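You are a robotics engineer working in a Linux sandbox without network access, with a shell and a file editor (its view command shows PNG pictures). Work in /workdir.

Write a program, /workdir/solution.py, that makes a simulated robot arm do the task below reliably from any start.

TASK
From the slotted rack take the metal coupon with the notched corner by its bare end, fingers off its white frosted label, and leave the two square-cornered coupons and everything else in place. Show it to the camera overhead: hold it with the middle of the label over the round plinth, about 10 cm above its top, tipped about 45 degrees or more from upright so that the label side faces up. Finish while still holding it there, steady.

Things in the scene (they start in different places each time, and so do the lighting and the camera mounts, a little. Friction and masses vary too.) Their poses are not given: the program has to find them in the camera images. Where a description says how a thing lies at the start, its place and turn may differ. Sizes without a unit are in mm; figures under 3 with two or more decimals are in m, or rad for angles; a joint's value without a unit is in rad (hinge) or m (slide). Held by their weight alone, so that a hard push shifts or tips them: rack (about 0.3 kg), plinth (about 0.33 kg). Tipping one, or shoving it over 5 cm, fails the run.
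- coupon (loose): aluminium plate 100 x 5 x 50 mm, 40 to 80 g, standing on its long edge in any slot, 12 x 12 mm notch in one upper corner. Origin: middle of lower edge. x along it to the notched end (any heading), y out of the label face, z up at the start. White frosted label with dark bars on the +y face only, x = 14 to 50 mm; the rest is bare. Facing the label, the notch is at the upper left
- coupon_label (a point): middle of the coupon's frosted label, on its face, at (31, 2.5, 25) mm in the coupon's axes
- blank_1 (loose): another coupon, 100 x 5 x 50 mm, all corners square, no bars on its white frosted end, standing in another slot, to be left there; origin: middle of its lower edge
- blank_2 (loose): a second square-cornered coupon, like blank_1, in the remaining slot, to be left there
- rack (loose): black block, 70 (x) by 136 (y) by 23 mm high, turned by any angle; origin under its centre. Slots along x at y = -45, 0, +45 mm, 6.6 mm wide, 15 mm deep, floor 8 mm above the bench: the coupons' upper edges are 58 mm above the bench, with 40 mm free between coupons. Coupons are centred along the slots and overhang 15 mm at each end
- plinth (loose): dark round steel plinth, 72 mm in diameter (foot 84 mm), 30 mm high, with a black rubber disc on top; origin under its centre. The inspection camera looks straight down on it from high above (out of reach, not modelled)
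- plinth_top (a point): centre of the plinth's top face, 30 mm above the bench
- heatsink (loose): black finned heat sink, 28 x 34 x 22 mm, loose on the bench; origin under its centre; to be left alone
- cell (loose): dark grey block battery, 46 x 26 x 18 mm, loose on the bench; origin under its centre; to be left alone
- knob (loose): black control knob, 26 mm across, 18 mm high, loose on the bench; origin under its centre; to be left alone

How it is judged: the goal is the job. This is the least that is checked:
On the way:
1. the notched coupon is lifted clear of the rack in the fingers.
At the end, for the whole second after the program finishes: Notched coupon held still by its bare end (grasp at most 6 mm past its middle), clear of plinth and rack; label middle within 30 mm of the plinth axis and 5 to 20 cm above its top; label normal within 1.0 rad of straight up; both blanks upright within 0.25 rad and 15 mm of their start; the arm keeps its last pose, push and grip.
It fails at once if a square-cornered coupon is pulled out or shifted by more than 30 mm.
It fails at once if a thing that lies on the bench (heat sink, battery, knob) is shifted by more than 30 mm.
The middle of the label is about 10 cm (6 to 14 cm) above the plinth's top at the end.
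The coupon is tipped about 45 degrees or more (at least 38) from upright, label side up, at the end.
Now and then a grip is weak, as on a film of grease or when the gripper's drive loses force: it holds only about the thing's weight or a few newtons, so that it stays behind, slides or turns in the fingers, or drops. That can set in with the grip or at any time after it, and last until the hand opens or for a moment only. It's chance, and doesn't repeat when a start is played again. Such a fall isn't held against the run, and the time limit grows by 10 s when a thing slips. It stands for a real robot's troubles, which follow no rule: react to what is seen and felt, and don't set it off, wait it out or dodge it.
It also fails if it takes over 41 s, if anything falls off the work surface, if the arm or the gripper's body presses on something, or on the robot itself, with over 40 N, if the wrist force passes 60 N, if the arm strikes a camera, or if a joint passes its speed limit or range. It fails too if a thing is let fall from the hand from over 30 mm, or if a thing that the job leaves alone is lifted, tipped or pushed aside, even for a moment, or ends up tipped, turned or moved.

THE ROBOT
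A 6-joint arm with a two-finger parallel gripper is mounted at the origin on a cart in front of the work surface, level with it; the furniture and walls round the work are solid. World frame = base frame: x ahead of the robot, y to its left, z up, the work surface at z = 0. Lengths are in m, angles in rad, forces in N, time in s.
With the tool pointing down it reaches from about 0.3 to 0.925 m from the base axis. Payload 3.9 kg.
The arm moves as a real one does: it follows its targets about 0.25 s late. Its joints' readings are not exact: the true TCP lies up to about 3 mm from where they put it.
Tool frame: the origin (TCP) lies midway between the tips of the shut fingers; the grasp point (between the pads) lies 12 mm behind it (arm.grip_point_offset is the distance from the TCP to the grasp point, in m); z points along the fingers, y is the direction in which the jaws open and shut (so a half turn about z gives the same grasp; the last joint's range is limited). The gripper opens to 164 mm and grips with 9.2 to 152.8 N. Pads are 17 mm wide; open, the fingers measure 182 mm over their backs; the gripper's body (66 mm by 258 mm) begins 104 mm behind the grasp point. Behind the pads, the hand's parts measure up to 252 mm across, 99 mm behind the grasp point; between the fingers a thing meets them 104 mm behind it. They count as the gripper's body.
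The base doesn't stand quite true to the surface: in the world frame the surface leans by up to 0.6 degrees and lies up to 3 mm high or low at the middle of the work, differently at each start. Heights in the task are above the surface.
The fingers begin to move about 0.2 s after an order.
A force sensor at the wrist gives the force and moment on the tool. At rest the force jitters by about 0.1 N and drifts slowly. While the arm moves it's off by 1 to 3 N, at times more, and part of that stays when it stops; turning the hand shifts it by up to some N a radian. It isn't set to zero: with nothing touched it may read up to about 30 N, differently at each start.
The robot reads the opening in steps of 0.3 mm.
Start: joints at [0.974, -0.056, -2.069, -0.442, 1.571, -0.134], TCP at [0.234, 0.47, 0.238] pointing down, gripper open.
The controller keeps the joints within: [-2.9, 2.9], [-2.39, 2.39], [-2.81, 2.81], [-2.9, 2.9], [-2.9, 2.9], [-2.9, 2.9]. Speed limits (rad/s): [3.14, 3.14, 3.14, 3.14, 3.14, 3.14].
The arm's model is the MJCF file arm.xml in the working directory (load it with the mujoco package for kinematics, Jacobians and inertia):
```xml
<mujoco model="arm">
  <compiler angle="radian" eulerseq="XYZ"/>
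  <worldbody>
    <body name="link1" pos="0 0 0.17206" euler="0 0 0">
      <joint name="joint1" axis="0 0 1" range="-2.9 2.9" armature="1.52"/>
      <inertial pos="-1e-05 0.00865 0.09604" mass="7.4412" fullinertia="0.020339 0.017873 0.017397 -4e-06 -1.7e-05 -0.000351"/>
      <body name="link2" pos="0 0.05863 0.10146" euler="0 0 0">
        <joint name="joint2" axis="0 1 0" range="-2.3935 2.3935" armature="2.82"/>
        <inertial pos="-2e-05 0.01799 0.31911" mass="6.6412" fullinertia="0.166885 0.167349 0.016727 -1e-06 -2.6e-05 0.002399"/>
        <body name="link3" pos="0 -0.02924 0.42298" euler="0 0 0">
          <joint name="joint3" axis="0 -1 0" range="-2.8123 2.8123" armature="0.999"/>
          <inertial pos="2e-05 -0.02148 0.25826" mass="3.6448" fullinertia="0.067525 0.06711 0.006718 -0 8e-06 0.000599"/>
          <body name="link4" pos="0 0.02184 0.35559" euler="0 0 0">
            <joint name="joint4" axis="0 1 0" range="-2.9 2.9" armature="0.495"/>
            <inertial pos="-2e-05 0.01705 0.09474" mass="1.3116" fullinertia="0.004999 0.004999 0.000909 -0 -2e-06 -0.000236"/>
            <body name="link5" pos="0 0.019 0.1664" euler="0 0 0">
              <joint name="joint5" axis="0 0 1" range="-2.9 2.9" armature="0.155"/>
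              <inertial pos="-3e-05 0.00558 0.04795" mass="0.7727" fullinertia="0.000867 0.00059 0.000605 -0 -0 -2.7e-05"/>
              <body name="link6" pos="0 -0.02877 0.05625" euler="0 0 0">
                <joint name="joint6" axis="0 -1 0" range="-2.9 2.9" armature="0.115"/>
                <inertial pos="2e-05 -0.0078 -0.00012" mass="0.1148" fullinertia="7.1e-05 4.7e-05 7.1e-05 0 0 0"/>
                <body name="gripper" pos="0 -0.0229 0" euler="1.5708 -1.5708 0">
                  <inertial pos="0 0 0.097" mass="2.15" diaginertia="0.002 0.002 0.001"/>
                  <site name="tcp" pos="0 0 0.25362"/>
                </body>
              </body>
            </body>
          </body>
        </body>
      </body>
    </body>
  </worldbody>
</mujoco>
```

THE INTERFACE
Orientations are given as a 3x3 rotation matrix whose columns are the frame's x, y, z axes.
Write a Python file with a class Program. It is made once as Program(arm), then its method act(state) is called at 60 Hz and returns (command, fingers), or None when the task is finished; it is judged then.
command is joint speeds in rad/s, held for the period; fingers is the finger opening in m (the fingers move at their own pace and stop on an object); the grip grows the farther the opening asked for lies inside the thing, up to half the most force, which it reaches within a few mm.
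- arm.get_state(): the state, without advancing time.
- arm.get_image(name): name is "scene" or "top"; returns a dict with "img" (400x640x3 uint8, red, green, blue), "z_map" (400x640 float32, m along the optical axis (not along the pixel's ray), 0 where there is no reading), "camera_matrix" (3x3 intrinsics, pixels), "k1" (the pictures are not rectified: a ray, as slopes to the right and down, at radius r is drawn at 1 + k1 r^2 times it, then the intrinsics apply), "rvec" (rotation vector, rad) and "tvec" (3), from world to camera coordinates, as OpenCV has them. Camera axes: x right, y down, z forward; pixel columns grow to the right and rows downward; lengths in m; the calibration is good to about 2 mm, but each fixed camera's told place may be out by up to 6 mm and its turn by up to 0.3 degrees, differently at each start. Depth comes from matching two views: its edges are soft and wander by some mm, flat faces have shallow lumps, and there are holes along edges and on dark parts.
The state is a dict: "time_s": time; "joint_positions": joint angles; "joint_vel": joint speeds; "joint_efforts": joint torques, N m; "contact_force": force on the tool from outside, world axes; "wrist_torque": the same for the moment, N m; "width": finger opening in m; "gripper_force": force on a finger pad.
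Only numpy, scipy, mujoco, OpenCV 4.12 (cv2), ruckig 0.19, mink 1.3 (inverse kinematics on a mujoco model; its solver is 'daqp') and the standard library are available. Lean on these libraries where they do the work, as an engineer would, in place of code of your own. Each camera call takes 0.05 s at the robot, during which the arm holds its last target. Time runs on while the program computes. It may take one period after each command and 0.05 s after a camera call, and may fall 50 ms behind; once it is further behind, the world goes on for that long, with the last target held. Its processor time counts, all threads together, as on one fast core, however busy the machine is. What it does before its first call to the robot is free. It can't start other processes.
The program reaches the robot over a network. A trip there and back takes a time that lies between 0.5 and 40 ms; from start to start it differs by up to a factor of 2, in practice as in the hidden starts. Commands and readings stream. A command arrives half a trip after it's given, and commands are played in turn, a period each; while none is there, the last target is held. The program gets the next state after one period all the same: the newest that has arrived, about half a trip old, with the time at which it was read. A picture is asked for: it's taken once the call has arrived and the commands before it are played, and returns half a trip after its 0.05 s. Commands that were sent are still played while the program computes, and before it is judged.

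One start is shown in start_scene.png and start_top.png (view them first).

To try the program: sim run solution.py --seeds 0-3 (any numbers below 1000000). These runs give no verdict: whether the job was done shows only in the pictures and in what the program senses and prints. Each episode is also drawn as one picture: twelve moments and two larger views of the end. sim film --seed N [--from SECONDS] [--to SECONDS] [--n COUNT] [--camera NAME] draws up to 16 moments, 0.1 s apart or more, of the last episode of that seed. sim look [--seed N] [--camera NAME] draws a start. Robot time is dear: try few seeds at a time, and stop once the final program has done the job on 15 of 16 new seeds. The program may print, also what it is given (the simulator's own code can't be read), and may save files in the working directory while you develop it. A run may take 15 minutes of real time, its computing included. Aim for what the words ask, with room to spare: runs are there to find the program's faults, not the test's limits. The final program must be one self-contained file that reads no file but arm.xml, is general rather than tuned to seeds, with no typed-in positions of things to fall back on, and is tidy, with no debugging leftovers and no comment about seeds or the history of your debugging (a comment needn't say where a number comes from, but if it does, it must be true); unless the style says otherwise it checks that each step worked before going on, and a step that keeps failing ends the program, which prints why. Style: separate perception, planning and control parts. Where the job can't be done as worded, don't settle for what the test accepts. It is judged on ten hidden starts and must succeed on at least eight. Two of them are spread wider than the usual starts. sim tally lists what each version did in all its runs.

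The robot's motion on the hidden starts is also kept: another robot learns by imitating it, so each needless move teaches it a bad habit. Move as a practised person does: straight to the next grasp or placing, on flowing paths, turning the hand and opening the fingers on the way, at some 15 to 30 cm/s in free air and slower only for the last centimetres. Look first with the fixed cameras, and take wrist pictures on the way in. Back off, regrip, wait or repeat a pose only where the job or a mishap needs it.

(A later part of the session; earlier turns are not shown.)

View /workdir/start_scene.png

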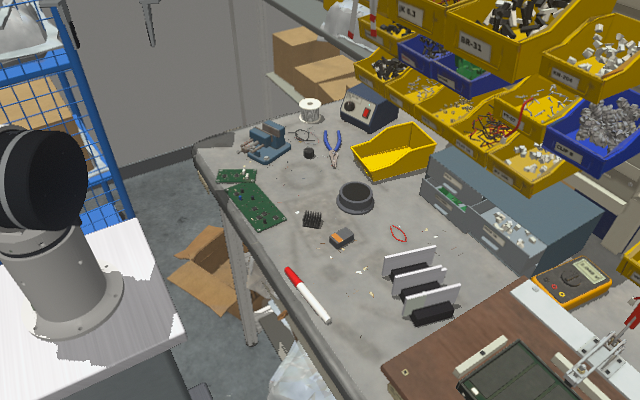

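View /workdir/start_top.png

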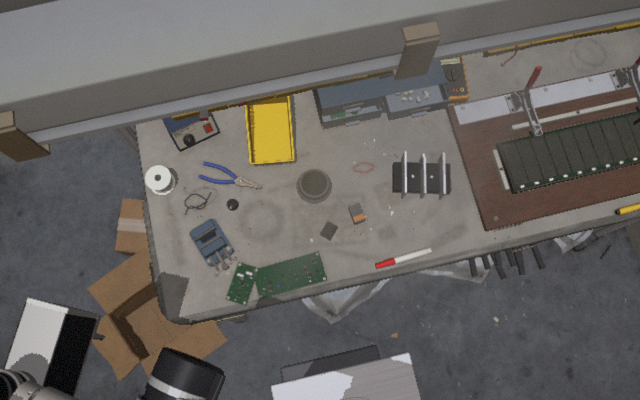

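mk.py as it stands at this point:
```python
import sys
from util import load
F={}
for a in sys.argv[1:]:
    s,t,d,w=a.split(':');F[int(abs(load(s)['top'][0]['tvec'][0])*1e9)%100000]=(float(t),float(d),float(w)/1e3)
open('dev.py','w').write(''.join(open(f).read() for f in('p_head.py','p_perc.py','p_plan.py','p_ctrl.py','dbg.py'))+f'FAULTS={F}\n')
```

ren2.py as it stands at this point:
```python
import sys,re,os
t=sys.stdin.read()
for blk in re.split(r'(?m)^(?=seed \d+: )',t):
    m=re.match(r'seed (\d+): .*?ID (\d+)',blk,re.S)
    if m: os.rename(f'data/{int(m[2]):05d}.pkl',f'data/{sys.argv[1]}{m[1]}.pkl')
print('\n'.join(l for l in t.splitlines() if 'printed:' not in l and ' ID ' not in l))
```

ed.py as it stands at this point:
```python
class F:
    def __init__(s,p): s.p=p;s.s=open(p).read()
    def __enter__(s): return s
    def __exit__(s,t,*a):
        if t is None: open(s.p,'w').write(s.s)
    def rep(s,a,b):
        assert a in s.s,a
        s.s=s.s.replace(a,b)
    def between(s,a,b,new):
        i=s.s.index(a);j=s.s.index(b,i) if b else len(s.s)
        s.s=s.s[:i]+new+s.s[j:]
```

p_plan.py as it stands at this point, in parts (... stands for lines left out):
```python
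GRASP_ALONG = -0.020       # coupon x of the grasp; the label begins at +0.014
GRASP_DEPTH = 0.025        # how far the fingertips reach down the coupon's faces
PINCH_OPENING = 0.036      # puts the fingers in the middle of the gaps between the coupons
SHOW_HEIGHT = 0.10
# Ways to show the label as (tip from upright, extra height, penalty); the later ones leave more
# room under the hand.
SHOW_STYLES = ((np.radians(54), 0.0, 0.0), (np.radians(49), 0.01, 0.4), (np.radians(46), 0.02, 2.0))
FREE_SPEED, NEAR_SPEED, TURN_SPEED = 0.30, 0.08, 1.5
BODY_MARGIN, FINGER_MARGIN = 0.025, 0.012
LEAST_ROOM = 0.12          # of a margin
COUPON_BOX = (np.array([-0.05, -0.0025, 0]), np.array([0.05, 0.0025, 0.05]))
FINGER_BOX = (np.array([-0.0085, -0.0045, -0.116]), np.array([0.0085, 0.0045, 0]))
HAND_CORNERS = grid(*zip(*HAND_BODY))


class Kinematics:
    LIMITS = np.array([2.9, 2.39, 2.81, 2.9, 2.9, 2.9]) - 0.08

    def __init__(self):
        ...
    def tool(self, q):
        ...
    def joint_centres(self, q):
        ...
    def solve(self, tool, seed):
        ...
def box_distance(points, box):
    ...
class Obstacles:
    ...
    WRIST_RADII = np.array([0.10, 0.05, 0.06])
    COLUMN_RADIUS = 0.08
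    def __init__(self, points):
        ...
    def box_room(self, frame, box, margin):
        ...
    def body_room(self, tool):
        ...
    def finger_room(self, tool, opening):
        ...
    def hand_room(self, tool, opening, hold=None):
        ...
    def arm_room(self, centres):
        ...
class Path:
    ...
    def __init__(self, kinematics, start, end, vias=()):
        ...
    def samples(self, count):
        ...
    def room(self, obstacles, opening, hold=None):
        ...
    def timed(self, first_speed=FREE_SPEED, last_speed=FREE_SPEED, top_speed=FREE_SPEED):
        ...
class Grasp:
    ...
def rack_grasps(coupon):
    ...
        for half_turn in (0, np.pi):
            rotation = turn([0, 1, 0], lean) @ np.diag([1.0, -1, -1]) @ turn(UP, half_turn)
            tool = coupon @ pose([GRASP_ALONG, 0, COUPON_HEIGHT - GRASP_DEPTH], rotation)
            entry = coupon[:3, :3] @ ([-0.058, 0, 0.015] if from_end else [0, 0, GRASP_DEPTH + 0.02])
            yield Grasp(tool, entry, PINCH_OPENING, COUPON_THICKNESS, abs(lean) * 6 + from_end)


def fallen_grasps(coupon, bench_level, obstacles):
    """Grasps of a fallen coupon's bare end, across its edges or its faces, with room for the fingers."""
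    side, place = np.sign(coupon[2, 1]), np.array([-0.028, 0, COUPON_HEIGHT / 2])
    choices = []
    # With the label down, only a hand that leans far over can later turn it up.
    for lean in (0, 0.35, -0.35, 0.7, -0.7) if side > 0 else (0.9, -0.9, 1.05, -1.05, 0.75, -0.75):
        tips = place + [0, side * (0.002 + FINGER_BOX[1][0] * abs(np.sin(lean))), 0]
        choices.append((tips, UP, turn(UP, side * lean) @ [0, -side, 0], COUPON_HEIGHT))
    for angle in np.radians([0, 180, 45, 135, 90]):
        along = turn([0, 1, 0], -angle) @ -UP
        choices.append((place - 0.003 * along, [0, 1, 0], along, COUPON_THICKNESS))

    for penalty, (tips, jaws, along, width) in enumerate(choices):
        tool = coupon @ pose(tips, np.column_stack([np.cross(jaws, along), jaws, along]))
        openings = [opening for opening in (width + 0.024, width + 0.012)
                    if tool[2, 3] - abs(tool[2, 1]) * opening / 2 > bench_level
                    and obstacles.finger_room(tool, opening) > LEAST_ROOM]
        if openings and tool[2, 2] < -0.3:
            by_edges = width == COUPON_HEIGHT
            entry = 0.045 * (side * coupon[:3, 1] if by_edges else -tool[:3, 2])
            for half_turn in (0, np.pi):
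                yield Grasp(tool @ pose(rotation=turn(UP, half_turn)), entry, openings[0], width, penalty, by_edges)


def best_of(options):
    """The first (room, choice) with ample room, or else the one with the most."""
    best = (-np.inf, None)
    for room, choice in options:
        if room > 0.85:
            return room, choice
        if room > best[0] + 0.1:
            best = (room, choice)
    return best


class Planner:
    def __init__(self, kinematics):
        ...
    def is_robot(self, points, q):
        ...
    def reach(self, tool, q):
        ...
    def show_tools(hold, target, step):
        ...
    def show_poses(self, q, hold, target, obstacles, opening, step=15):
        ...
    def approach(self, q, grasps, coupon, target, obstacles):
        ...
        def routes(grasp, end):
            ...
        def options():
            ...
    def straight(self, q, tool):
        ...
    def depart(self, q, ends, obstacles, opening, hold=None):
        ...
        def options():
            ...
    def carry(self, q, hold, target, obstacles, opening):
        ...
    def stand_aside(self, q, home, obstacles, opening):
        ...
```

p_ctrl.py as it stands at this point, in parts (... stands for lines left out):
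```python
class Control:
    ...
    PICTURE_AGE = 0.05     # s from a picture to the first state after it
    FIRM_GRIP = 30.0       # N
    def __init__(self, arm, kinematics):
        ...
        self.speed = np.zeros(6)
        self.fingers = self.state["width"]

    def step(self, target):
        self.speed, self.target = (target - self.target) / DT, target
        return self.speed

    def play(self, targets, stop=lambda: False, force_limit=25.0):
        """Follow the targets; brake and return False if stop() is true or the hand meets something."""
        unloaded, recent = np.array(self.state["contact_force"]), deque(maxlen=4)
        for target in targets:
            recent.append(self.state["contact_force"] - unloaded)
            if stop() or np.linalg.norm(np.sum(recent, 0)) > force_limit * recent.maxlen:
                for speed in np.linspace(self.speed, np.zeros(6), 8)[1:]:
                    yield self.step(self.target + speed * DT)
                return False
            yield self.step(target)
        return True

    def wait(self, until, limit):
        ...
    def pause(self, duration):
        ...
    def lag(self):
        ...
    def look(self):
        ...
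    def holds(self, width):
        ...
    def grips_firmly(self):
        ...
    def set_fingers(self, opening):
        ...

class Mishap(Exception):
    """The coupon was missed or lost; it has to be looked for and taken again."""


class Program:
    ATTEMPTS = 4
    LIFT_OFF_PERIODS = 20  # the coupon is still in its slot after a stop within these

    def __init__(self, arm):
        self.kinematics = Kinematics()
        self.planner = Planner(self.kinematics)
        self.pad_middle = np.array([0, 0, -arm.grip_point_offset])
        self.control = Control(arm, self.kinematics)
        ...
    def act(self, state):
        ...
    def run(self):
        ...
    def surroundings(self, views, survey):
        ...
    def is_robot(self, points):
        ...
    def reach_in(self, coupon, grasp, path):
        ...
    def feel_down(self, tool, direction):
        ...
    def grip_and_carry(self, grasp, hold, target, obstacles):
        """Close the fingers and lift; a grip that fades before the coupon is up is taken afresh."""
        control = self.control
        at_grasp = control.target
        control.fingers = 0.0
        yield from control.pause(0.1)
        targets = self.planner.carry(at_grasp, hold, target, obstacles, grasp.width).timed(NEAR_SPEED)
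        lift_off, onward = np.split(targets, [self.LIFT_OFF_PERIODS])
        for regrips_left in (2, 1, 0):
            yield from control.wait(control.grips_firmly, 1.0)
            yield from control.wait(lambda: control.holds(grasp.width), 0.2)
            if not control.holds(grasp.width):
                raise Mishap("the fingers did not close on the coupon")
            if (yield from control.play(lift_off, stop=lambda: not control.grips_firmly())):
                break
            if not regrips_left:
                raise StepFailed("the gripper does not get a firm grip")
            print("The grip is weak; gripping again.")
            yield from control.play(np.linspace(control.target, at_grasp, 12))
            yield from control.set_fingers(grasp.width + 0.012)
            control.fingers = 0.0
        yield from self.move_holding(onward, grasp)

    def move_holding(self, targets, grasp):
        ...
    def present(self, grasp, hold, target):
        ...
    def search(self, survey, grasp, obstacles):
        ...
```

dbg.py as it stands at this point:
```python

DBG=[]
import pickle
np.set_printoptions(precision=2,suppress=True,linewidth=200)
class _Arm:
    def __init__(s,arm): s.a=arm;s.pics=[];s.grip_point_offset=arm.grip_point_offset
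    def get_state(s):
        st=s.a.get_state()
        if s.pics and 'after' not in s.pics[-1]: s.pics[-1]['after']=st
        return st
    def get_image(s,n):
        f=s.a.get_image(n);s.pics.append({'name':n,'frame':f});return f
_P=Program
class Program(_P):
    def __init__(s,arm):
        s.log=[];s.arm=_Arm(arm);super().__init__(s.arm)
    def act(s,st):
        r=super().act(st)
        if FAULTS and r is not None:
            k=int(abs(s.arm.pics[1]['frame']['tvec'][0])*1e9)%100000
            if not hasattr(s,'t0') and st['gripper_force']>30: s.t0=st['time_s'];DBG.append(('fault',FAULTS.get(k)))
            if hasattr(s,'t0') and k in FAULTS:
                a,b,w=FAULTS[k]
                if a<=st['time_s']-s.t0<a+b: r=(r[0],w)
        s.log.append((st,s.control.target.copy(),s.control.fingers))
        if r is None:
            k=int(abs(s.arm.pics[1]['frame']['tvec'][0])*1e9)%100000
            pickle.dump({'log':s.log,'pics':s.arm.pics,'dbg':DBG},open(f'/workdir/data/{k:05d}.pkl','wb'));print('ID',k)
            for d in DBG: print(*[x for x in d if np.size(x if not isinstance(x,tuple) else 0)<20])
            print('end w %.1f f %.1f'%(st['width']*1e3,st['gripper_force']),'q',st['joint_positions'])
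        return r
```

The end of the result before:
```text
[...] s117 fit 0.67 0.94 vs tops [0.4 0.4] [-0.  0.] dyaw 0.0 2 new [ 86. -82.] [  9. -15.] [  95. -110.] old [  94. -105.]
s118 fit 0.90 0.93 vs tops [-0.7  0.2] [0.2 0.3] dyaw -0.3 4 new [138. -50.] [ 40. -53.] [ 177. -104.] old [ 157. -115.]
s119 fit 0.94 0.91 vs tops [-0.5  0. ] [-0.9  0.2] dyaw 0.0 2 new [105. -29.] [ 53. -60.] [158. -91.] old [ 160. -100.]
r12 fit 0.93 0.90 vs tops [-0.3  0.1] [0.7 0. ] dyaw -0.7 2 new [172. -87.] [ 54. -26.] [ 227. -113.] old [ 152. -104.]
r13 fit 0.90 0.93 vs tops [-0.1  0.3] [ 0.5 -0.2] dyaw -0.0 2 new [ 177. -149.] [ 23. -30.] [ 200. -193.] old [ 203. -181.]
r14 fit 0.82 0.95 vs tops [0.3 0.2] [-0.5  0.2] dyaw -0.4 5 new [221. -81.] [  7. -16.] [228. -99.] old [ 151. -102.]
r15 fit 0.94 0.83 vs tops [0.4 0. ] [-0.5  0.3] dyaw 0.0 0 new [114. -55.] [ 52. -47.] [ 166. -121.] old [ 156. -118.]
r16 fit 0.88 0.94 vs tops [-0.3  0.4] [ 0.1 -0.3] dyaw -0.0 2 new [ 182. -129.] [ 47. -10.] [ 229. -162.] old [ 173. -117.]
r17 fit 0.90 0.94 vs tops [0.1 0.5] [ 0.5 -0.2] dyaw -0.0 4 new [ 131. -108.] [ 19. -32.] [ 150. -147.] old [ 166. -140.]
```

```bash
cd /workdir; python mk.py 3:1.3:0.5:9 8:2.0:0.5:9 11:1.0:0.2:5.1 6:0:0.3:5.05; sim run dev.py --seeds 3,6,8,11 | python ren2.py f
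```

```text
seed 3: ran (11.89 s, 0.62 s of it while the program computed)
  peaks (forces smoothed over 0.04 s; joint_speed as a share of its limit): {'wrist_N': 2.49, 'joint_speed': 0.27}
    Attempt 1: the coupon slipped out of the fingers.
    Stopped: there is no free way to the coupon.
    notch (0, 1) 120.21227202424271 -127.28761805616584 (np.float32(0.9154571), np.float32(0.88185114))
    approach room 1.0
    corr [-1.19  3.76  2.53] [False, False] 0
    depart room 1.0
    fault (1.3, 0.5, 0.009)
    depart room 1.0
    patch 491 [ 0.51 -0.04  0.01] [0.2  0.22 0.96] [97.65 53.29]
    fit 0.77490294
    patch 782 [ 0.51 -0.04  0.01] [0.24 0.14 0.96] [102.31  49.2 ]
    fit 0.728551
    marks [-0.26  0.06 -0.22  0.54]
    found False [ 0.51 -0.07  0.01] [ 0.97 -0.13 -0.2 ] [-0.22 -0.18 -0.96] [0, 1]
    approach room -inf
    end w 35.9 f 0.0 q [ 0.52 -0.07 -2.07 -0.4   1.6  -0.86]
seed 6: ran (10.41 s, 0.48 s of it while the program computed)
  peaks (forces smoothed over 0.04 s; joint_speed as a share of its limit): {'wrist_N': 16.51, 'joint_speed': 0.35}
    The grip is weak; gripping again.
    notch (0, -1) 108.45714036006794 -132.13365680164534 (np.float32(0.91761655), np.float32(0.9462739))
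    approach room 1.0
    corr [-2.26  0.94 -2.76] [False, False] 0
    depart room 1.0
    fault (0.0, 0.3, 0.00505)
    0.6383674869026924
    inhand 2.9154759474227263 [-3.    2.47 -1.39] [0. 0. 0.] [-22.5   0.   35. ]
    end w 4.5 f 76.4 q [-0.76  0.03 -2.37 -0.26  2.36 -0.74]
seed 8: ran (12.22 s, 0.67 s of it while the program computed)
  peaks (forces smoothed over 0.04 s; joint_speed as a share of its limit): {'wrist_N': 2.38, 'joint_speed': 0.47}
    Attempt 1: the coupon slipped out of the fingers.
    Stopped: there is no free way to the coupon.
    notch (2, 1) 112.9745512681962 -141.86423519291816 (np.float32(0.8813466), np.float32(0.95585275))
    approach room 1.0
    corr [-2.44  2.89  0.1 ] [False, False] 0
    depart room 1.0
    fault (2.0, 0.5, 0.009)
    depart room 1.0
    patch 657 [0.46 0.04 0.01] [0. 0. 1.] [ 52.24 101.04]
    fit 0.7538175
    patch 833 [0.45 0.05 0.  ] [0. 0. 1.] [50.36 99.46]
    fit 0.7233349
    marks [-0.3   0.03  0.77  0.02]
    found False [0.43 0.05 0.  ] [0.25 0.97 0.  ] [ 0. -0.  1.] [0, 1]
    approach room -inf
    end w 35.9 f 0.0 q [ 0.66 -0.07 -2.07 -0.4   1.62  2.53]
seed 11: ran (10.25 s, 0.68 s of it while the program computed)
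  peaks (forces smoothed over 0.04 s; joint_speed as a share of its limit): {'wrist_N': 3.17, 'joint_speed': 0.36}
    The coupon has moved in the fingers; putting the label back over the plinth.
    notch (2, -1) 91.0578172881288 -133.62046301411044 (np.float32(0.93826485), np.float32(0.94434136))
    approach room 1.0
    corr [4.71 2.78 1.15] [False, False] 0
    depart room 1.0
    fault (1.0, 0.2, 0.0050999999999999995)
    1.1956614466322448
    inhand 64.55920388378637 [-53.86  17.5   29.96] [ 0. 56.  0.] [-28.29  -0.    50.11]
    1.2706800560190725
    inhand 1.7109195322894326 [-1.34  0.89  1.17] [0. 0. 0.] [-30.  -0.  50.]
    end w 3.9 f 76.4 q [ 0.44  0.47 -2.39 -1.41  0.63 -0.14]
seed 3 drawn, picture: /workdir/pics/film_58_3.png
seed 6 drawn, picture: /workdir/pics/film_58_6.png
seed 8 drawn, picture: /workdir/pics/film_58_8.png
seed 11 drawn, picture: /workdir/pics/film_58_11.png
4 run
```

```bash
cd /workdir; python t6.py f3:3 f8:3
```

View /tmp/a.png

```text
f3
  ('patch', 491, array([ 0.511, -0.039,  0.012]), array([0.197, 0.22 , 0.955]), array([97.649, 53.292]))
  ('fit', np.float32(0.77490294))
  ('patch', 782, array([ 0.514, -0.045,  0.009]), array([0.235, 0.136, 0.962]), array([102.306,  49.204]))
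  ('fit', np.float32(0.728551))
  ('marks', array([-0.26 ,  0.057, -0.225,  0.545], dtype=float32))
   g 0 0.07400000000000001 [ 0.628 -0.21  -0.75 ] body 1.000 None None
   g 0 0.07400000000000001 [ 0.628 -0.21  -0.75 ] body 1.000 None None
   g 1 0.07400000000000001 [-0.896 -0.01  -0.444] body 0.492 None None
   g 1 0.07400000000000001 [-0.896 -0.01  -0.444] body 0.492 [-0.125  0.924 -1.018  0.736  1.448  0.164] ('-3.279', 0)
   g 2 0.07400000000000001 [ 0.736 -0.199 -0.647] body 1.000 None None
   g 2 0.07400000000000001 [ 0.736 -0.199 -0.647] body 1.000 None None
   g 3 0.07400000000000001 [-0.951  0.022 -0.309] body -0.419 None None
   g 3 0.07400000000000001 [-0.951  0.022 -0.309] body -0.419 [-0.135  1.089 -0.76   0.977  1.465  0.178] ('-2.919', 5)
   g 4 0.07400000000000001 [ 0.505 -0.217 -0.835] body 1.000 None None
   g 4 0.07400000000000001 [ 0.505 -0.217 -0.835] body 1.000 None None
   g 5 0.07400000000000001 [-0.821 -0.043 -0.57 ] body 1.000 None None
   g 5 0.07400000000000001 [-0.821 -0.043 -0.57 ] body 1.000 [-0.116  0.778 -1.243  0.508  1.433  0.15 ] ('-1.148', 0)
f8
  ('patch', 657, array([0.459, 0.044, 0.005]), array([0., 0., 1.]), array([ 52.243, 101.035]))
  ('fit', np.float32(0.7538175))
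  ('patch', 833, array([0.455, 0.046, 0.005]), array([0., 0., 1.]), array([50.362, 99.464]))
  ('fit', np.float32(0.7233349))
  ('marks', array([-0.296,  0.027,  0.775,  0.023], dtype=float32))
```

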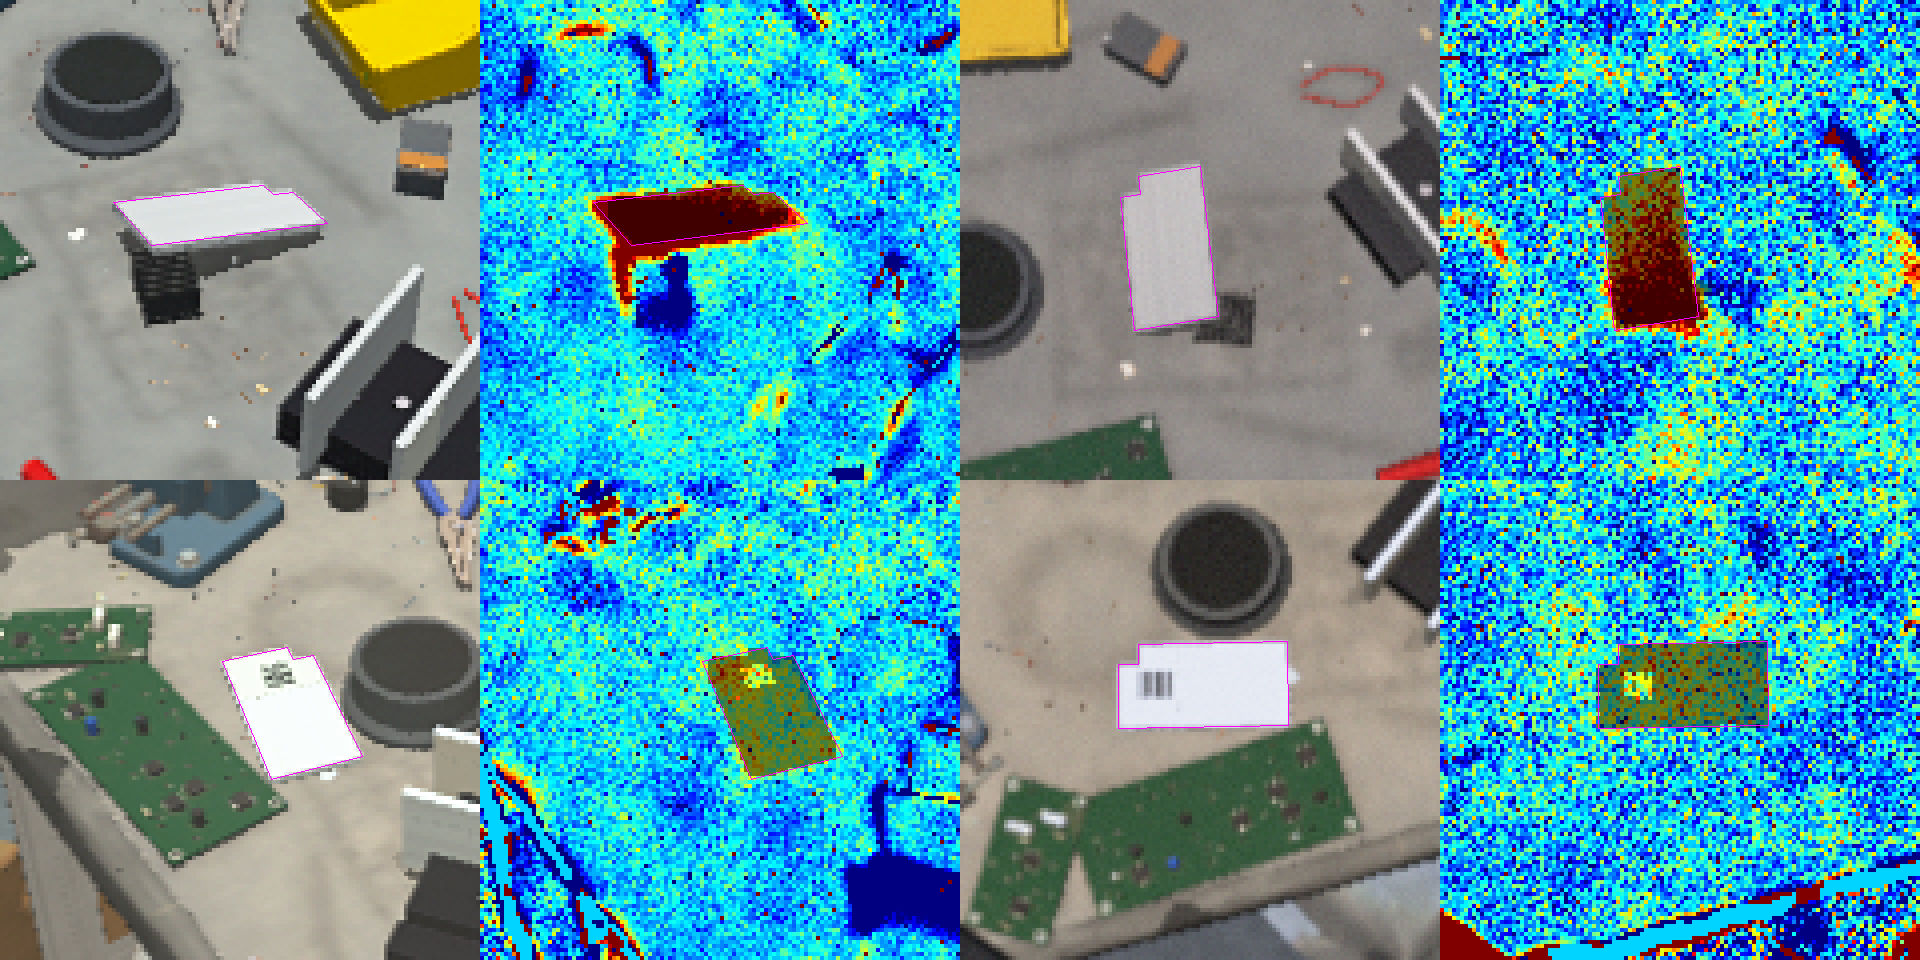

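```bash
cd /workdir; python - <<'E'
from ed import F
with F('p_plan.py') as f:
    f.rep("np.array([-0.0085, -0.0045, -0.116]), np.array([0.0085, 0.0045, 0])","np.array([-0.0085, -0.0035, -0.116]), np.array([0.0085, 0.0035, 0])")
    f.between('def fallen_grasps','def best_of','''def fallen_grasps(coupon, bench_level, obstacles):
    """Grasps of a fallen coupon's bare end, across its edges or its faces, with room for the fingers."""
    side = np.sign(coupon[2, 1])
    ways = []   # (jaw axis, finger direction, offset of the fingertips, width), in the coupon's axes
    # With the label down, only a hand that leans far over can later turn it up.
    for lean in (0, 0.35, -0.35, 0.7, -0.7) if side > 0 else (0.9, -0.9, 1.05, -1.05, 0.75, -0.75):
        offset = [0, side * (0.002 + FINGER_BOX[1][0] * abs(np.sin(lean))), 0]
        ways.append((UP, turn(UP, side * lean) @ [0, -side, 0], offset, COUPON_HEIGHT))
    for angle in np.radians([0, 180, 45, 135, 90]):
        fingers = turn([0, 1, 0], -angle) @ -UP
        ways.append(([0, 1, 0], fingers, -0.003 * fingers, COUPON_THICKNESS))

    for penalty, (jaws, fingers, offset, width) in enumerate(ways):
        def placings():
            rotation = np.column_stack([np.cross(jaws, fingers), jaws, fingers])
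            for spare, along in itertools.product((0.024, 0.014, 0.008), (-0.026, -0.040, -0.014)):
                tool = coupon @ pose(np.add([along, 0, COUPON_HEIGHT / 2], offset), rotation)
                if tool[2, 2] < -0.3 and tool[2, 3] - abs(tool[2, 1]) * (width + spare) / 2 > bench_level:
                    yield 2 * obstacles.finger_room(tool, width + spare), (tool, width + spare)

        room, placing = best_of(placings())
        if room > 2 * LEAST_ROOM:
            (tool, opening), by_edges = placing, width == COUPON_HEIGHT
            entry = 0.045 * (side * coupon[:3, 1] if by_edges else -tool[:3, 2])
            for half_turn in (0, np.pi):
                yield Grasp(tool @ pose(rotation=turn(UP, half_turn)), entry, opening, width, penalty, by_edges)


''')
with F('p_ctrl.py') as f:
    f.rep('''                for speed in np.linspace(self.speed, np.zeros(6), 8)[1:]:
                    yield self.step(self.target + speed * DT)
''','''                yield from self.brake()
''')
    f.rep('''    def play(self''','''    def brake(self):
        for speed in np.linspace(self.speed, np.zeros(6), 8)[1:]:
            yield self.step(self.target + speed * DT)

    def play(self''')
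    f.between("            if (yield from control.play(lift_off","        yield from self.move_holding(onward","""            for step in itertools.takewhile(lambda _: control.grips_firmly(), lift_off):
                yield control.step(step)
            if control.grips_firmly():
                break
            if not regrips_left:
                raise StepFailed("the gripper does not get a firm grip")
            print("The grip is weak; gripping again.")
            yield from control.set_fingers(min(grasp.opening, grasp.width + 0.012))
            yield from control.play(self.planner.straight(control.target, self.kinematics.tool(at_grasp)).timed())
            control.fingers = 0.0
""")
    f.rep("LIFT_OFF_PERIODS = 20","LIFT_OFF_PERIODS = 17")
E
python t6.py f8:3 | grep ' g '; python - <<'E'
exec(''.join(open('/workdir/'+f).read() for f in('p_head.py','p_perc.py','p_plan.py')));DBG=[]
K=Kinematics();P=Planner(K);q=np.array([-0.47,0.44,-2.2,-1.07,1.57,-1.08]);T=K.tool(q)
p=P.depart(q,[np.array([0.46,0.39,-2.4,-1.3,0.72,-0.1])],Obstacles(np.array([[5,5,5.]])),.005).timed(.08)
print([round((K.tool(x)[2,3]-T[2,3])*1e3,1) for x in p[:30]]); print(len(P.straight(q,T).timed()))
E
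python mk.py 8:2.0:0.5:9 6:0:0.3:5.05 0:1.5:0.5:9 7:1.4:0.5:9; sim run dev.py --seeds 0,6,7,8 | python ren2.py f
```

```text
   g 0 0.058 [-0.  0. -1.] body 1.000 [-0.137  0.219 -2.553 -1.201  1.571 -1.451] ('0.705', 25)
   g 0 0.058 [-0.  0. -1.] body 1.000 [-0.137  0.219 -2.553 -1.201  1.571  1.691] ('0.705', 27)
   g 1 0.07400000000000001 [ 0.087  0.332 -0.939] body 1.000 [-0.379  0.218 -2.602 -1.206  1.918 -1.7  ] ('0.103', 30)
   g 1 0.07400000000000001 [ 0.087  0.332 -0.939] body 1.000 [-0.379  0.218 -2.602 -1.206  1.918  1.442] ('0.103', 30)
   g 2 0.058 [-0.087 -0.332 -0.939] body 1.000 [ 0.083  0.244 -2.432 -0.984  1.242 -1.21 ] ('1.000', 30)
   g 2 0.058 [-0.087 -0.332 -0.939] body 1.000 [ 0.083  0.244 -2.432 -0.984  1.242  1.932] ('1.000', 30)
   g 3 0.07400000000000001 [ 0.164  0.623 -0.765] body 0.808 [-0.588  0.245 -2.568 -0.976  2.226 -1.993] ('0.520', 30)
   g 3 0.07400000000000001 [ 0.164  0.623 -0.765] body 0.808 [-0.588  0.245 -2.568 -0.976  2.226  1.149] ('0.520', 30)
[np.float64(0.0), np.float64(0.0), np.float64(0.0), np.float64(0.1), np.float64(0.2), np.float64(0.3), np.float64(0.4), np.float64(0.6), np.float64(0.9), np.float64(1.3), np.float64(1.7), np.float64(2.2), np.float64(2.7), np.float64(3.4), np.float64(4.1), np.float64(4.9), np.float64(5.8), np.float64(6.8), np.float64(8.0), np.float64(9.2), np.float64(10.5), np.float64(11.9), np.float64(13.5), np.float64(15.1), np.float64(16.9), np.float64(18.8), np.float64(20.7), np.float64(22.8), np.float64(24.9), np.float64(27.1)]
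11
seed 0: stopped at 15.35 s: the force at the wrist passed 60 N (15.35 s, 0.53 s of it while the program computed)
  peaks (forces smoothed over 0.04 s; joint_speed as a share of its limit): {'wrist_N': 60.22, 'joint_speed': 0.32}
    Attempt 1: the coupon slipped out of the fingers.
seed 6: ran (10.43 s, 0.44 s of it while the program computed)
  peaks (forces smoothed over 0.04 s; joint_speed as a share of its limit): {'wrist_N': 5.39, 'joint_speed': 0.35}
    The grip is weak; gripping again.
    notch (0, -1) 108.45714036006794 -132.13365680164534 (np.float32(0.91761655), np.float32(0.9462739))
    approach room 1.0
    corr [-2.3   0.69 -2.69] [False, False] 0
    depart room 1.0
    fault (0.0, 0.3, 0.00505)
    0.6615471296310425
    inhand 1.4999999999999944 [-0.6   1.9  -1.42] [0. 0. 0.] [-20.   0.  35.]
    end w 4.5 f 76.4 q [-0.76  0.03 -2.37 -0.25  2.36 -0.74]
seed 7: ran (11.32 s, 0.6 s of it while the program computed)
  peaks (forces smoothed over 0.04 s; joint_speed as a share of its limit): {'wrist_N': 2.32, 'joint_speed': 0.47}
    Attempt 1: the coupon slipped out of the fingers.
    Stopped: there is no free way to the coupon.
    notch (2, -1) 170.00366135532846 -118.606853099658 (np.float32(0.88119173), np.float32(0.91658926))
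    approach room 1.0
    corr [-0.9   2.13  1.4 ] [False, False] 0
    depart room 1.0
    fault (1.4, 0.5, 0.009)
    depart room 1.0
    patch 746 [ 0.46 -0.    0.01] [0. 0. 1.] [101.22  52.61]
    fit 0.8338667
    patch 903 [ 0.46 -0.    0.  ] [0. 0. 1.] [102.72  50.87]
    fit 0.80263597
    marks [-0.26  0.05 -0.27  0.6 ]
    found False [ 0.45 -0.02  0.  ] [ 0.9  -0.44 -0.  ] [-0.  0. -1.] [0, 1]
    approach room -inf
    end w 35.9 f 0.0 q [ 0.62 -0.08 -2.07 -0.4   1.6   0.06]
seed 8: stopped at 14.98 s: the force at the wrist passed 60 N (14.98 s, 0.47 s of it while the program computed)
  peaks (forces smoothed over 0.04 s; joint_speed as a share of its limit): {'wrist_N': 60.05, 'joint_speed': 0.34}
    The grip is weak; gripping again.
    Attempt 1: the coupon slipped out of the fingers.
seed 0 drawn, picture: /workdir/pics/film_62_0.png
seed 6 drawn, picture: /workdir/pics/film_62_6.png
seed 7 drawn, picture: /workdir/pics/film_62_7.png
seed 8 drawn, picture: /workdir/pics/film_62_8.png
4 run
```

```bash
cd /workdir; sim film --seed 8 --from 12.5 --to 15 --n 8; sim film --seed 0 --from 12.5 --to 15.4 --n 8
```

View /workdir/pics/film_62_8.png

View /workdir/pics/film_62_0.png

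```text
picture: /workdir/pics/part_0_8.png
picture: /workdir/pics/part_1_0.png
```

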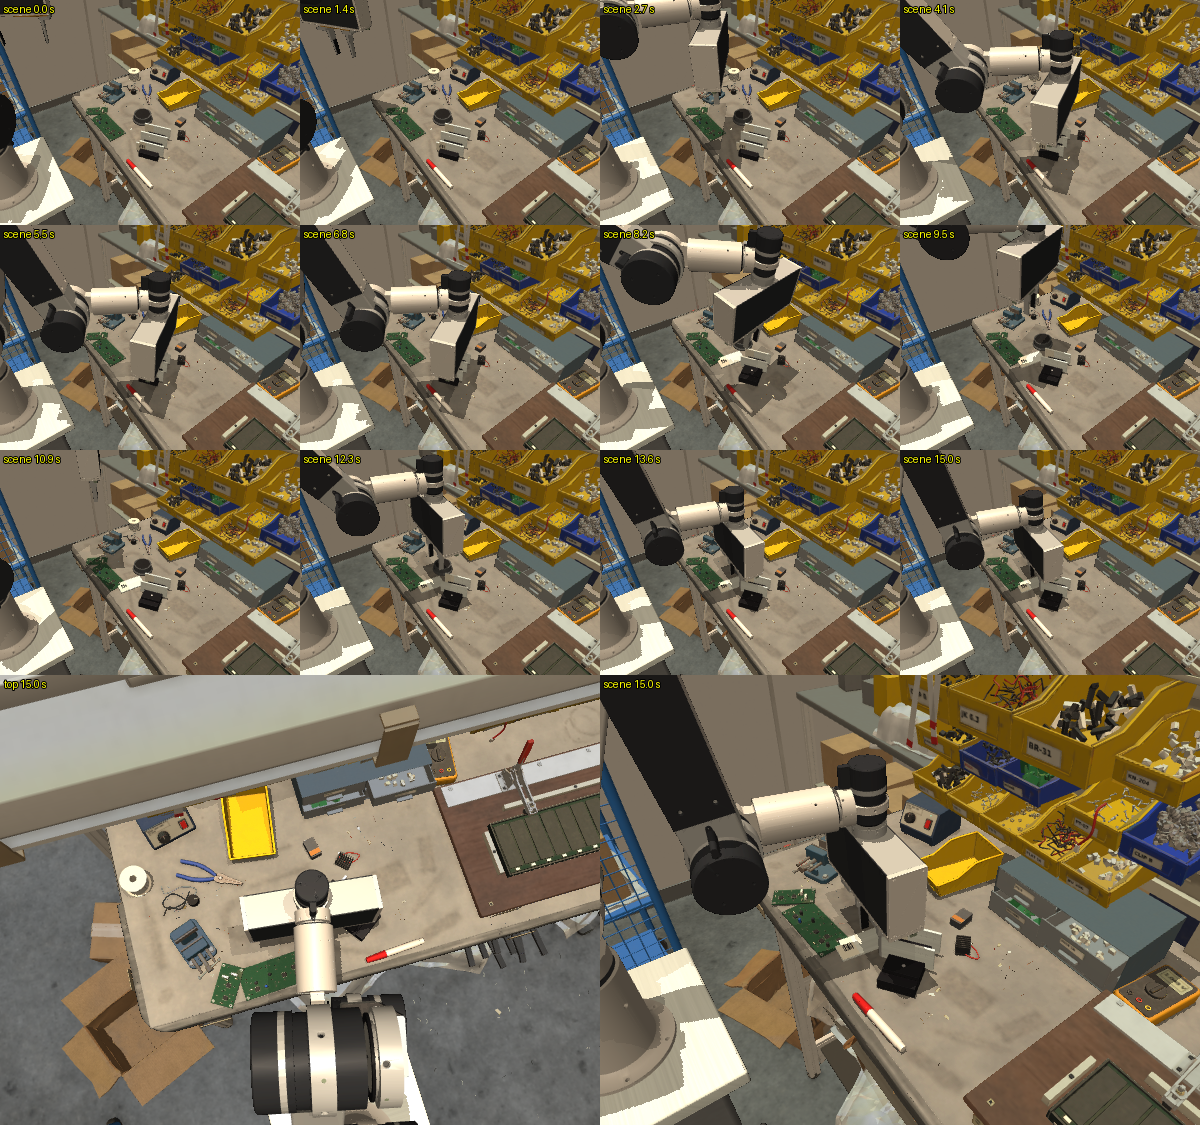

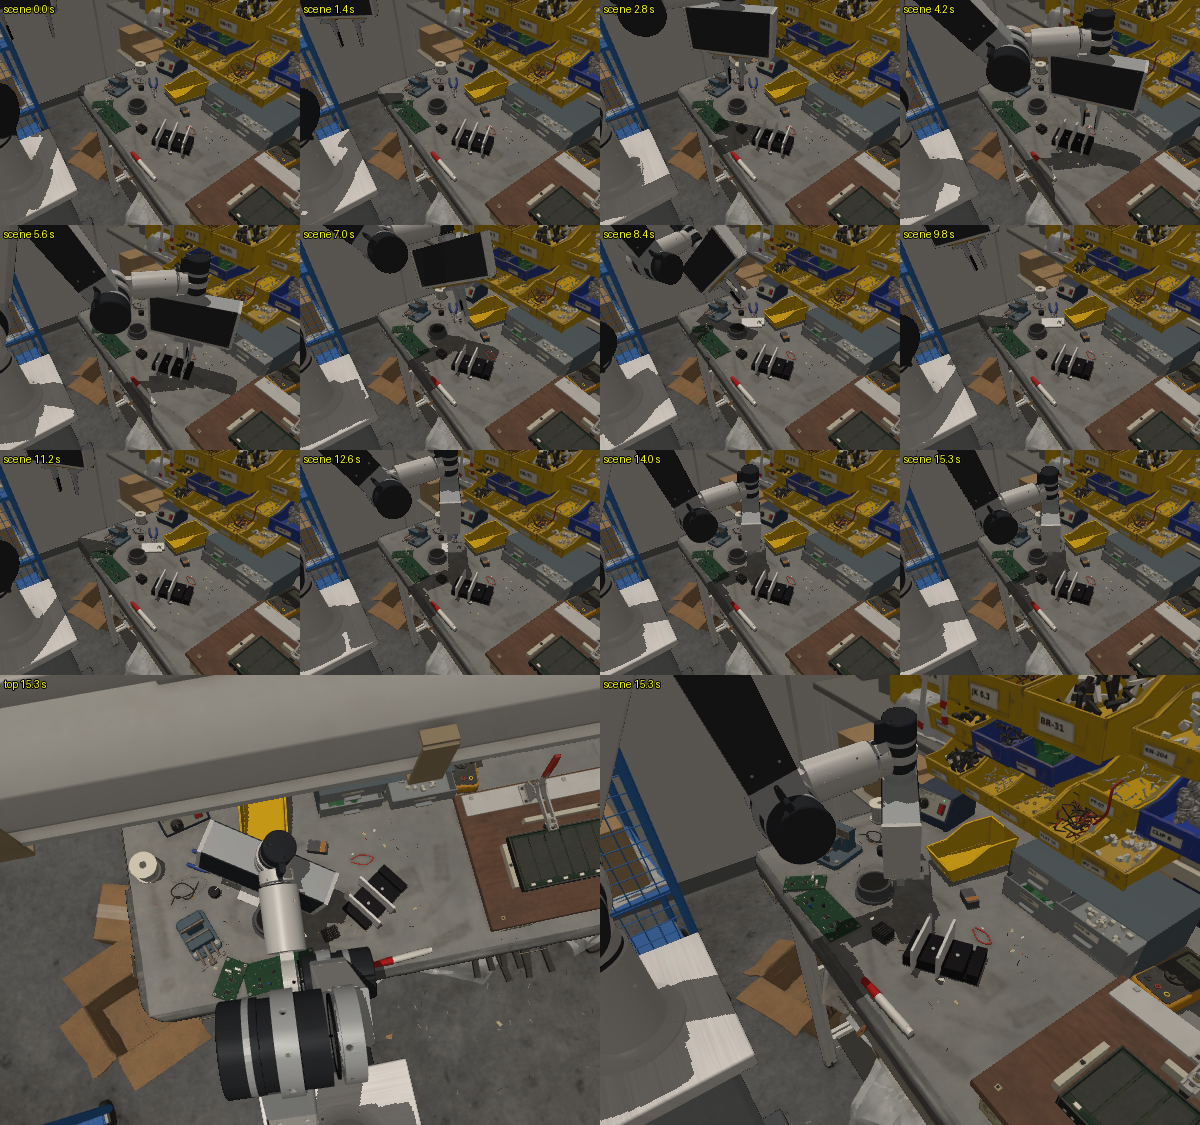

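```bash
cd /workdir; cp dbg.py dbg0.py; python - <<'E'
from ed import F
with F('dbg.py') as f:
    f.rep("        if FAULTS and r","""        if r is not None and st['time_s']>12:
            z=s.kinematics.tool(st['joint_positions'])[2,3]
            if z<.012 and len(s.log)%2==0: print('%.2f z %.2f cmd %.2f w %.1f %.1f g %.0f'%(st['time_s'],z*1e3,s.kinematics.tool(s.control.target)[2,3]*1e3,st['width']*1e3,r[1]*1e3,st['gripper_force']),st['contact_force'])
        if FAULTS and r""")
E
python mk.py 0:1.5:0.5:9; cp dbg0.py dbg.py; sim run dev.py --seeds 0 | python ren2.py f
```

```text
seed 0: ran (15.62 s, 0.9 s of it while the program computed)
  peaks (forces smoothed over 0.04 s; joint_speed as a share of its limit): {'wrist_N': 23.47, 'joint_speed': 0.39}
    Attempt 1: the coupon slipped out of the fingers.
    Attempt 2: a finger met something.
    Stopped: there is no free way on from the grasp.
    notch (0, -1) 180.49740223549648 -116.29414486348905 (np.float32(0.91404533), np.float32(0.9283566))
    approach room 1.0
    corr [-1.34  4.   -2.56] [False, False] 0
    depart room 1.0
    fault (1.5, 0.5, 0.009)
    depart room 1.0
    patch 485 [0.57 0.07 0.01] [0. 0. 1.] [100.94  51.26]
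    fit 0.64195776
    patch 818 [0.57 0.08 0.01] [0. 0. 1.] [102.14  51.42]
    fit 0.8196869
    marks [0.02 0.32 0.81 0.03]
    found False [0.59 0.09 0.01] [ 0.42 -0.91 -0.  ] [ 0. -0.  1.] [0, 1]
    approach room 1.0
    corr [-4.71  2.49 -3.01] [False, False] 1
    depart room 0.07318182097585496
    end w 63.9 f 0.4 q [ 0.26  0.54 -2.31 -1.35  1.23  1.38]
seed 0 drawn, picture: /workdir/pics/film_63_0.png
1 run
```

```bash
cd /workdir; cat > t10.py <<'E'
import sys,pickle
exec(''.join(open(f).read() for f in('p_head.py','p_perc.py','p_plan.py')));DBG=[]
np.set_printoptions(precision=1,suppress=True,linewidth=200)
K=Kinematics();d=pickle.load(open(f'data/{sys.argv[1]}.pkl','rb'))
for st,q,f in d['log'][::int(sys.argv[4])]:
    if float(sys.argv[2])<st['time_s']<float(sys.argv[3]): print('%.2f'%st['time_s'],K.tool(st['joint_positions'])[:3,3]*1e3,'cmd %.1f'%(K.tool(q)[2,3]*1e3),'w %.1f %.1f g %.0f'%(st['width']*1e3,f*1e3,st['gripper_force']),st['contact_force'],st['wrist_torque'])
E
python t10.py f0 13.3 15 2; python t6.py f0:3 | grep ' g '
```

View /tmp/a.png

```text
13.32 [553.4 112.6  64. ] cmd 60.0 w 63.9 64.0 g 0 [ 3.2  3.7 -9. ] [1.  0.4 0.1]
13.35 [553.5 112.4  63.3] cmd 59.8 w 63.9 64.0 g 0 [ 3.2  4.1 -8.5] [0.9 0.4 0.1]
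13.38 [553.5 112.3  62.7] cmd 59.6 w 63.9 64.0 g 0 [ 3.   4.3 -8.9] [0.9 0.4 0.1]
13.42 [553.5 112.2  62.3] cmd 59.1 w 63.9 64.0 g 0 [ 3.   4.6 -8.5] [0.9 0.4 0.1]
13.45 [553.5 112.1  62. ] cmd 58.3 w 63.9 64.0 g 0 [ 2.6  4.8 -8. ] [0.9 0.4 0.1]
13.48 [553.5 112.   61.7] cmd 57.3 w 63.9 64.0 g 0 [ 2.4  4.7 -8.5] [0.9 0.4 0.1]
13.52 [553.5 111.9  61.4] cmd 55.9 w 63.9 64.0 g 0 [ 2.6  4.9 -8.2] [1.  0.4 0.1]
13.55 [553.5 111.9  61. ] cmd 54.2 w 63.9 64.0 g 0 [ 2.7  4.7 -8.3] [0.9 0.4 0.1]
13.58 [553.5 111.9  60.6] cmd 52.2 w 63.9 64.0 g 0 [ 2.8  4.4 -8.2] [0.9 0.4 0.1]
13.62 [553.4 111.8  60.1] cmd 49.7 w 63.9 64.0 g 0 [ 2.7  4.6 -8.6] [0.9 0.4 0.1]
13.65 [553.4 111.8  59.4] cmd 46.7 w 63.9 64.0 g 0 [ 2.6  4.3 -8.3] [0.9 0.4 0.1]
13.68 [553.3 111.8  58.5] cmd 43.4 w 63.9 64.0 g 0 [ 3.5  4.4 -7.9] [0.9 0.4 0.1]
13.72 [553.3 111.8  57.4] cmd 39.7 w 63.9 64.0 g 0 [ 2.5  4.8 -8.2] [0.9 0.4 0.1]
13.75 [553.1 111.7  56. ] cmd 35.6 w 63.9 64.0 g 0 [ 2.8  4.6 -7.6] [0.9 0.4 0.1]
13.78 [553.  111.7  54.3] cmd 31.6 w 63.9 64.0 g 0 [ 2.9  4.1 -7.2] [0.9 0.4 0.1]
13.82 [552.9 111.7  52.2] cmd 28.0 w 63.9 64.0 g 0 [ 2.5  3.3 -7.9] [0.9 0.4 0.1]
13.85 [552.7 111.7  49.9] cmd 24.7 w 63.9 64.0 g 0 [ 2.4  4.1 -7.4] [0.9 0.4 0.1]
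13.88 [552.5 111.8  47.2] cmd 21.8 w 63.9 64.0 g 0 [ 2.1  3.4 -8.3] [0.9 0.4 0.1]
13.92 [552.2 111.9  44.3] cmd 19.4 w 63.9 64.0 g 0 [ 2.1  3.4 -8.3] [0.9 0.4 0.1]
13.95 [551.8 112.1  41.2] cmd 17.4 w 63.9 64.0 g 0 [ 1.6  4.  -7.8] [0.9 0.4 0.1]
13.98 [551.5 112.3  38. ] cmd 15.7 w 63.9 64.0 g 0 [ 2.1  4.2 -6.7] [0.9 0.4 0.1]
14.02 [551.1 112.4  34.9] cmd 14.4 w 63.9 64.0 g 0 [ 2.1  4.2 -8.1] [1.  0.4 0.1]
14.05 [550.9 112.5  32. ] cmd 13.5 w 63.9 64.0 g 7 [-1.1  5.9  4.4] [-0.7  0.9 -0.1]
14.08 [552.1 112.2  30.9] cmd 12.7 w 64.2 64.0 g 9 [-1.4  7.8 20.1] [-1.1  1.4 -0.4]
14.12 [552.9 112.5  29.4] cmd 12.3 w 64.2 64.0 g 1 [ 7.5  7.3 -1.8] [ 1.3 -0.4  0.4]
14.15 [551.9 113.   26.1] cmd 12.1 w 63.9 64.0 g 0 [ 3.6  6.8 -7.9] [1.  0.2 0.2]
14.18 [550.5 113.1  22.9] cmd 12.1 w 63.9 64.0 g 0 [ 2.3  5.4 -9.1] [1.1 0.4 0.1]
   g 1 0.064 [ 0.146 -0.31  -0.939] body 1.000 [ 0.257  0.434 -2.29  -1.219  1.227  1.378] ('1.000', 33)
   g 1 0.064 [ 0.146 -0.31  -0.939] body 1.000 [ 0.257  0.434 -2.29  -1.219  1.227 -1.763] ('1.000', 33)
   g 3 0.064 [ 0.273 -0.583 -0.765] body 0.333 [ 0.425  0.551 -2.297 -1.288  0.871  1.554] ('1.000', 33)
   g 3 0.064 [ 0.273 -0.583 -0.765] body 0.333 [ 0.425  0.551 -2.297 -1.288  0.871 -1.588] ('1.000', 33)
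```

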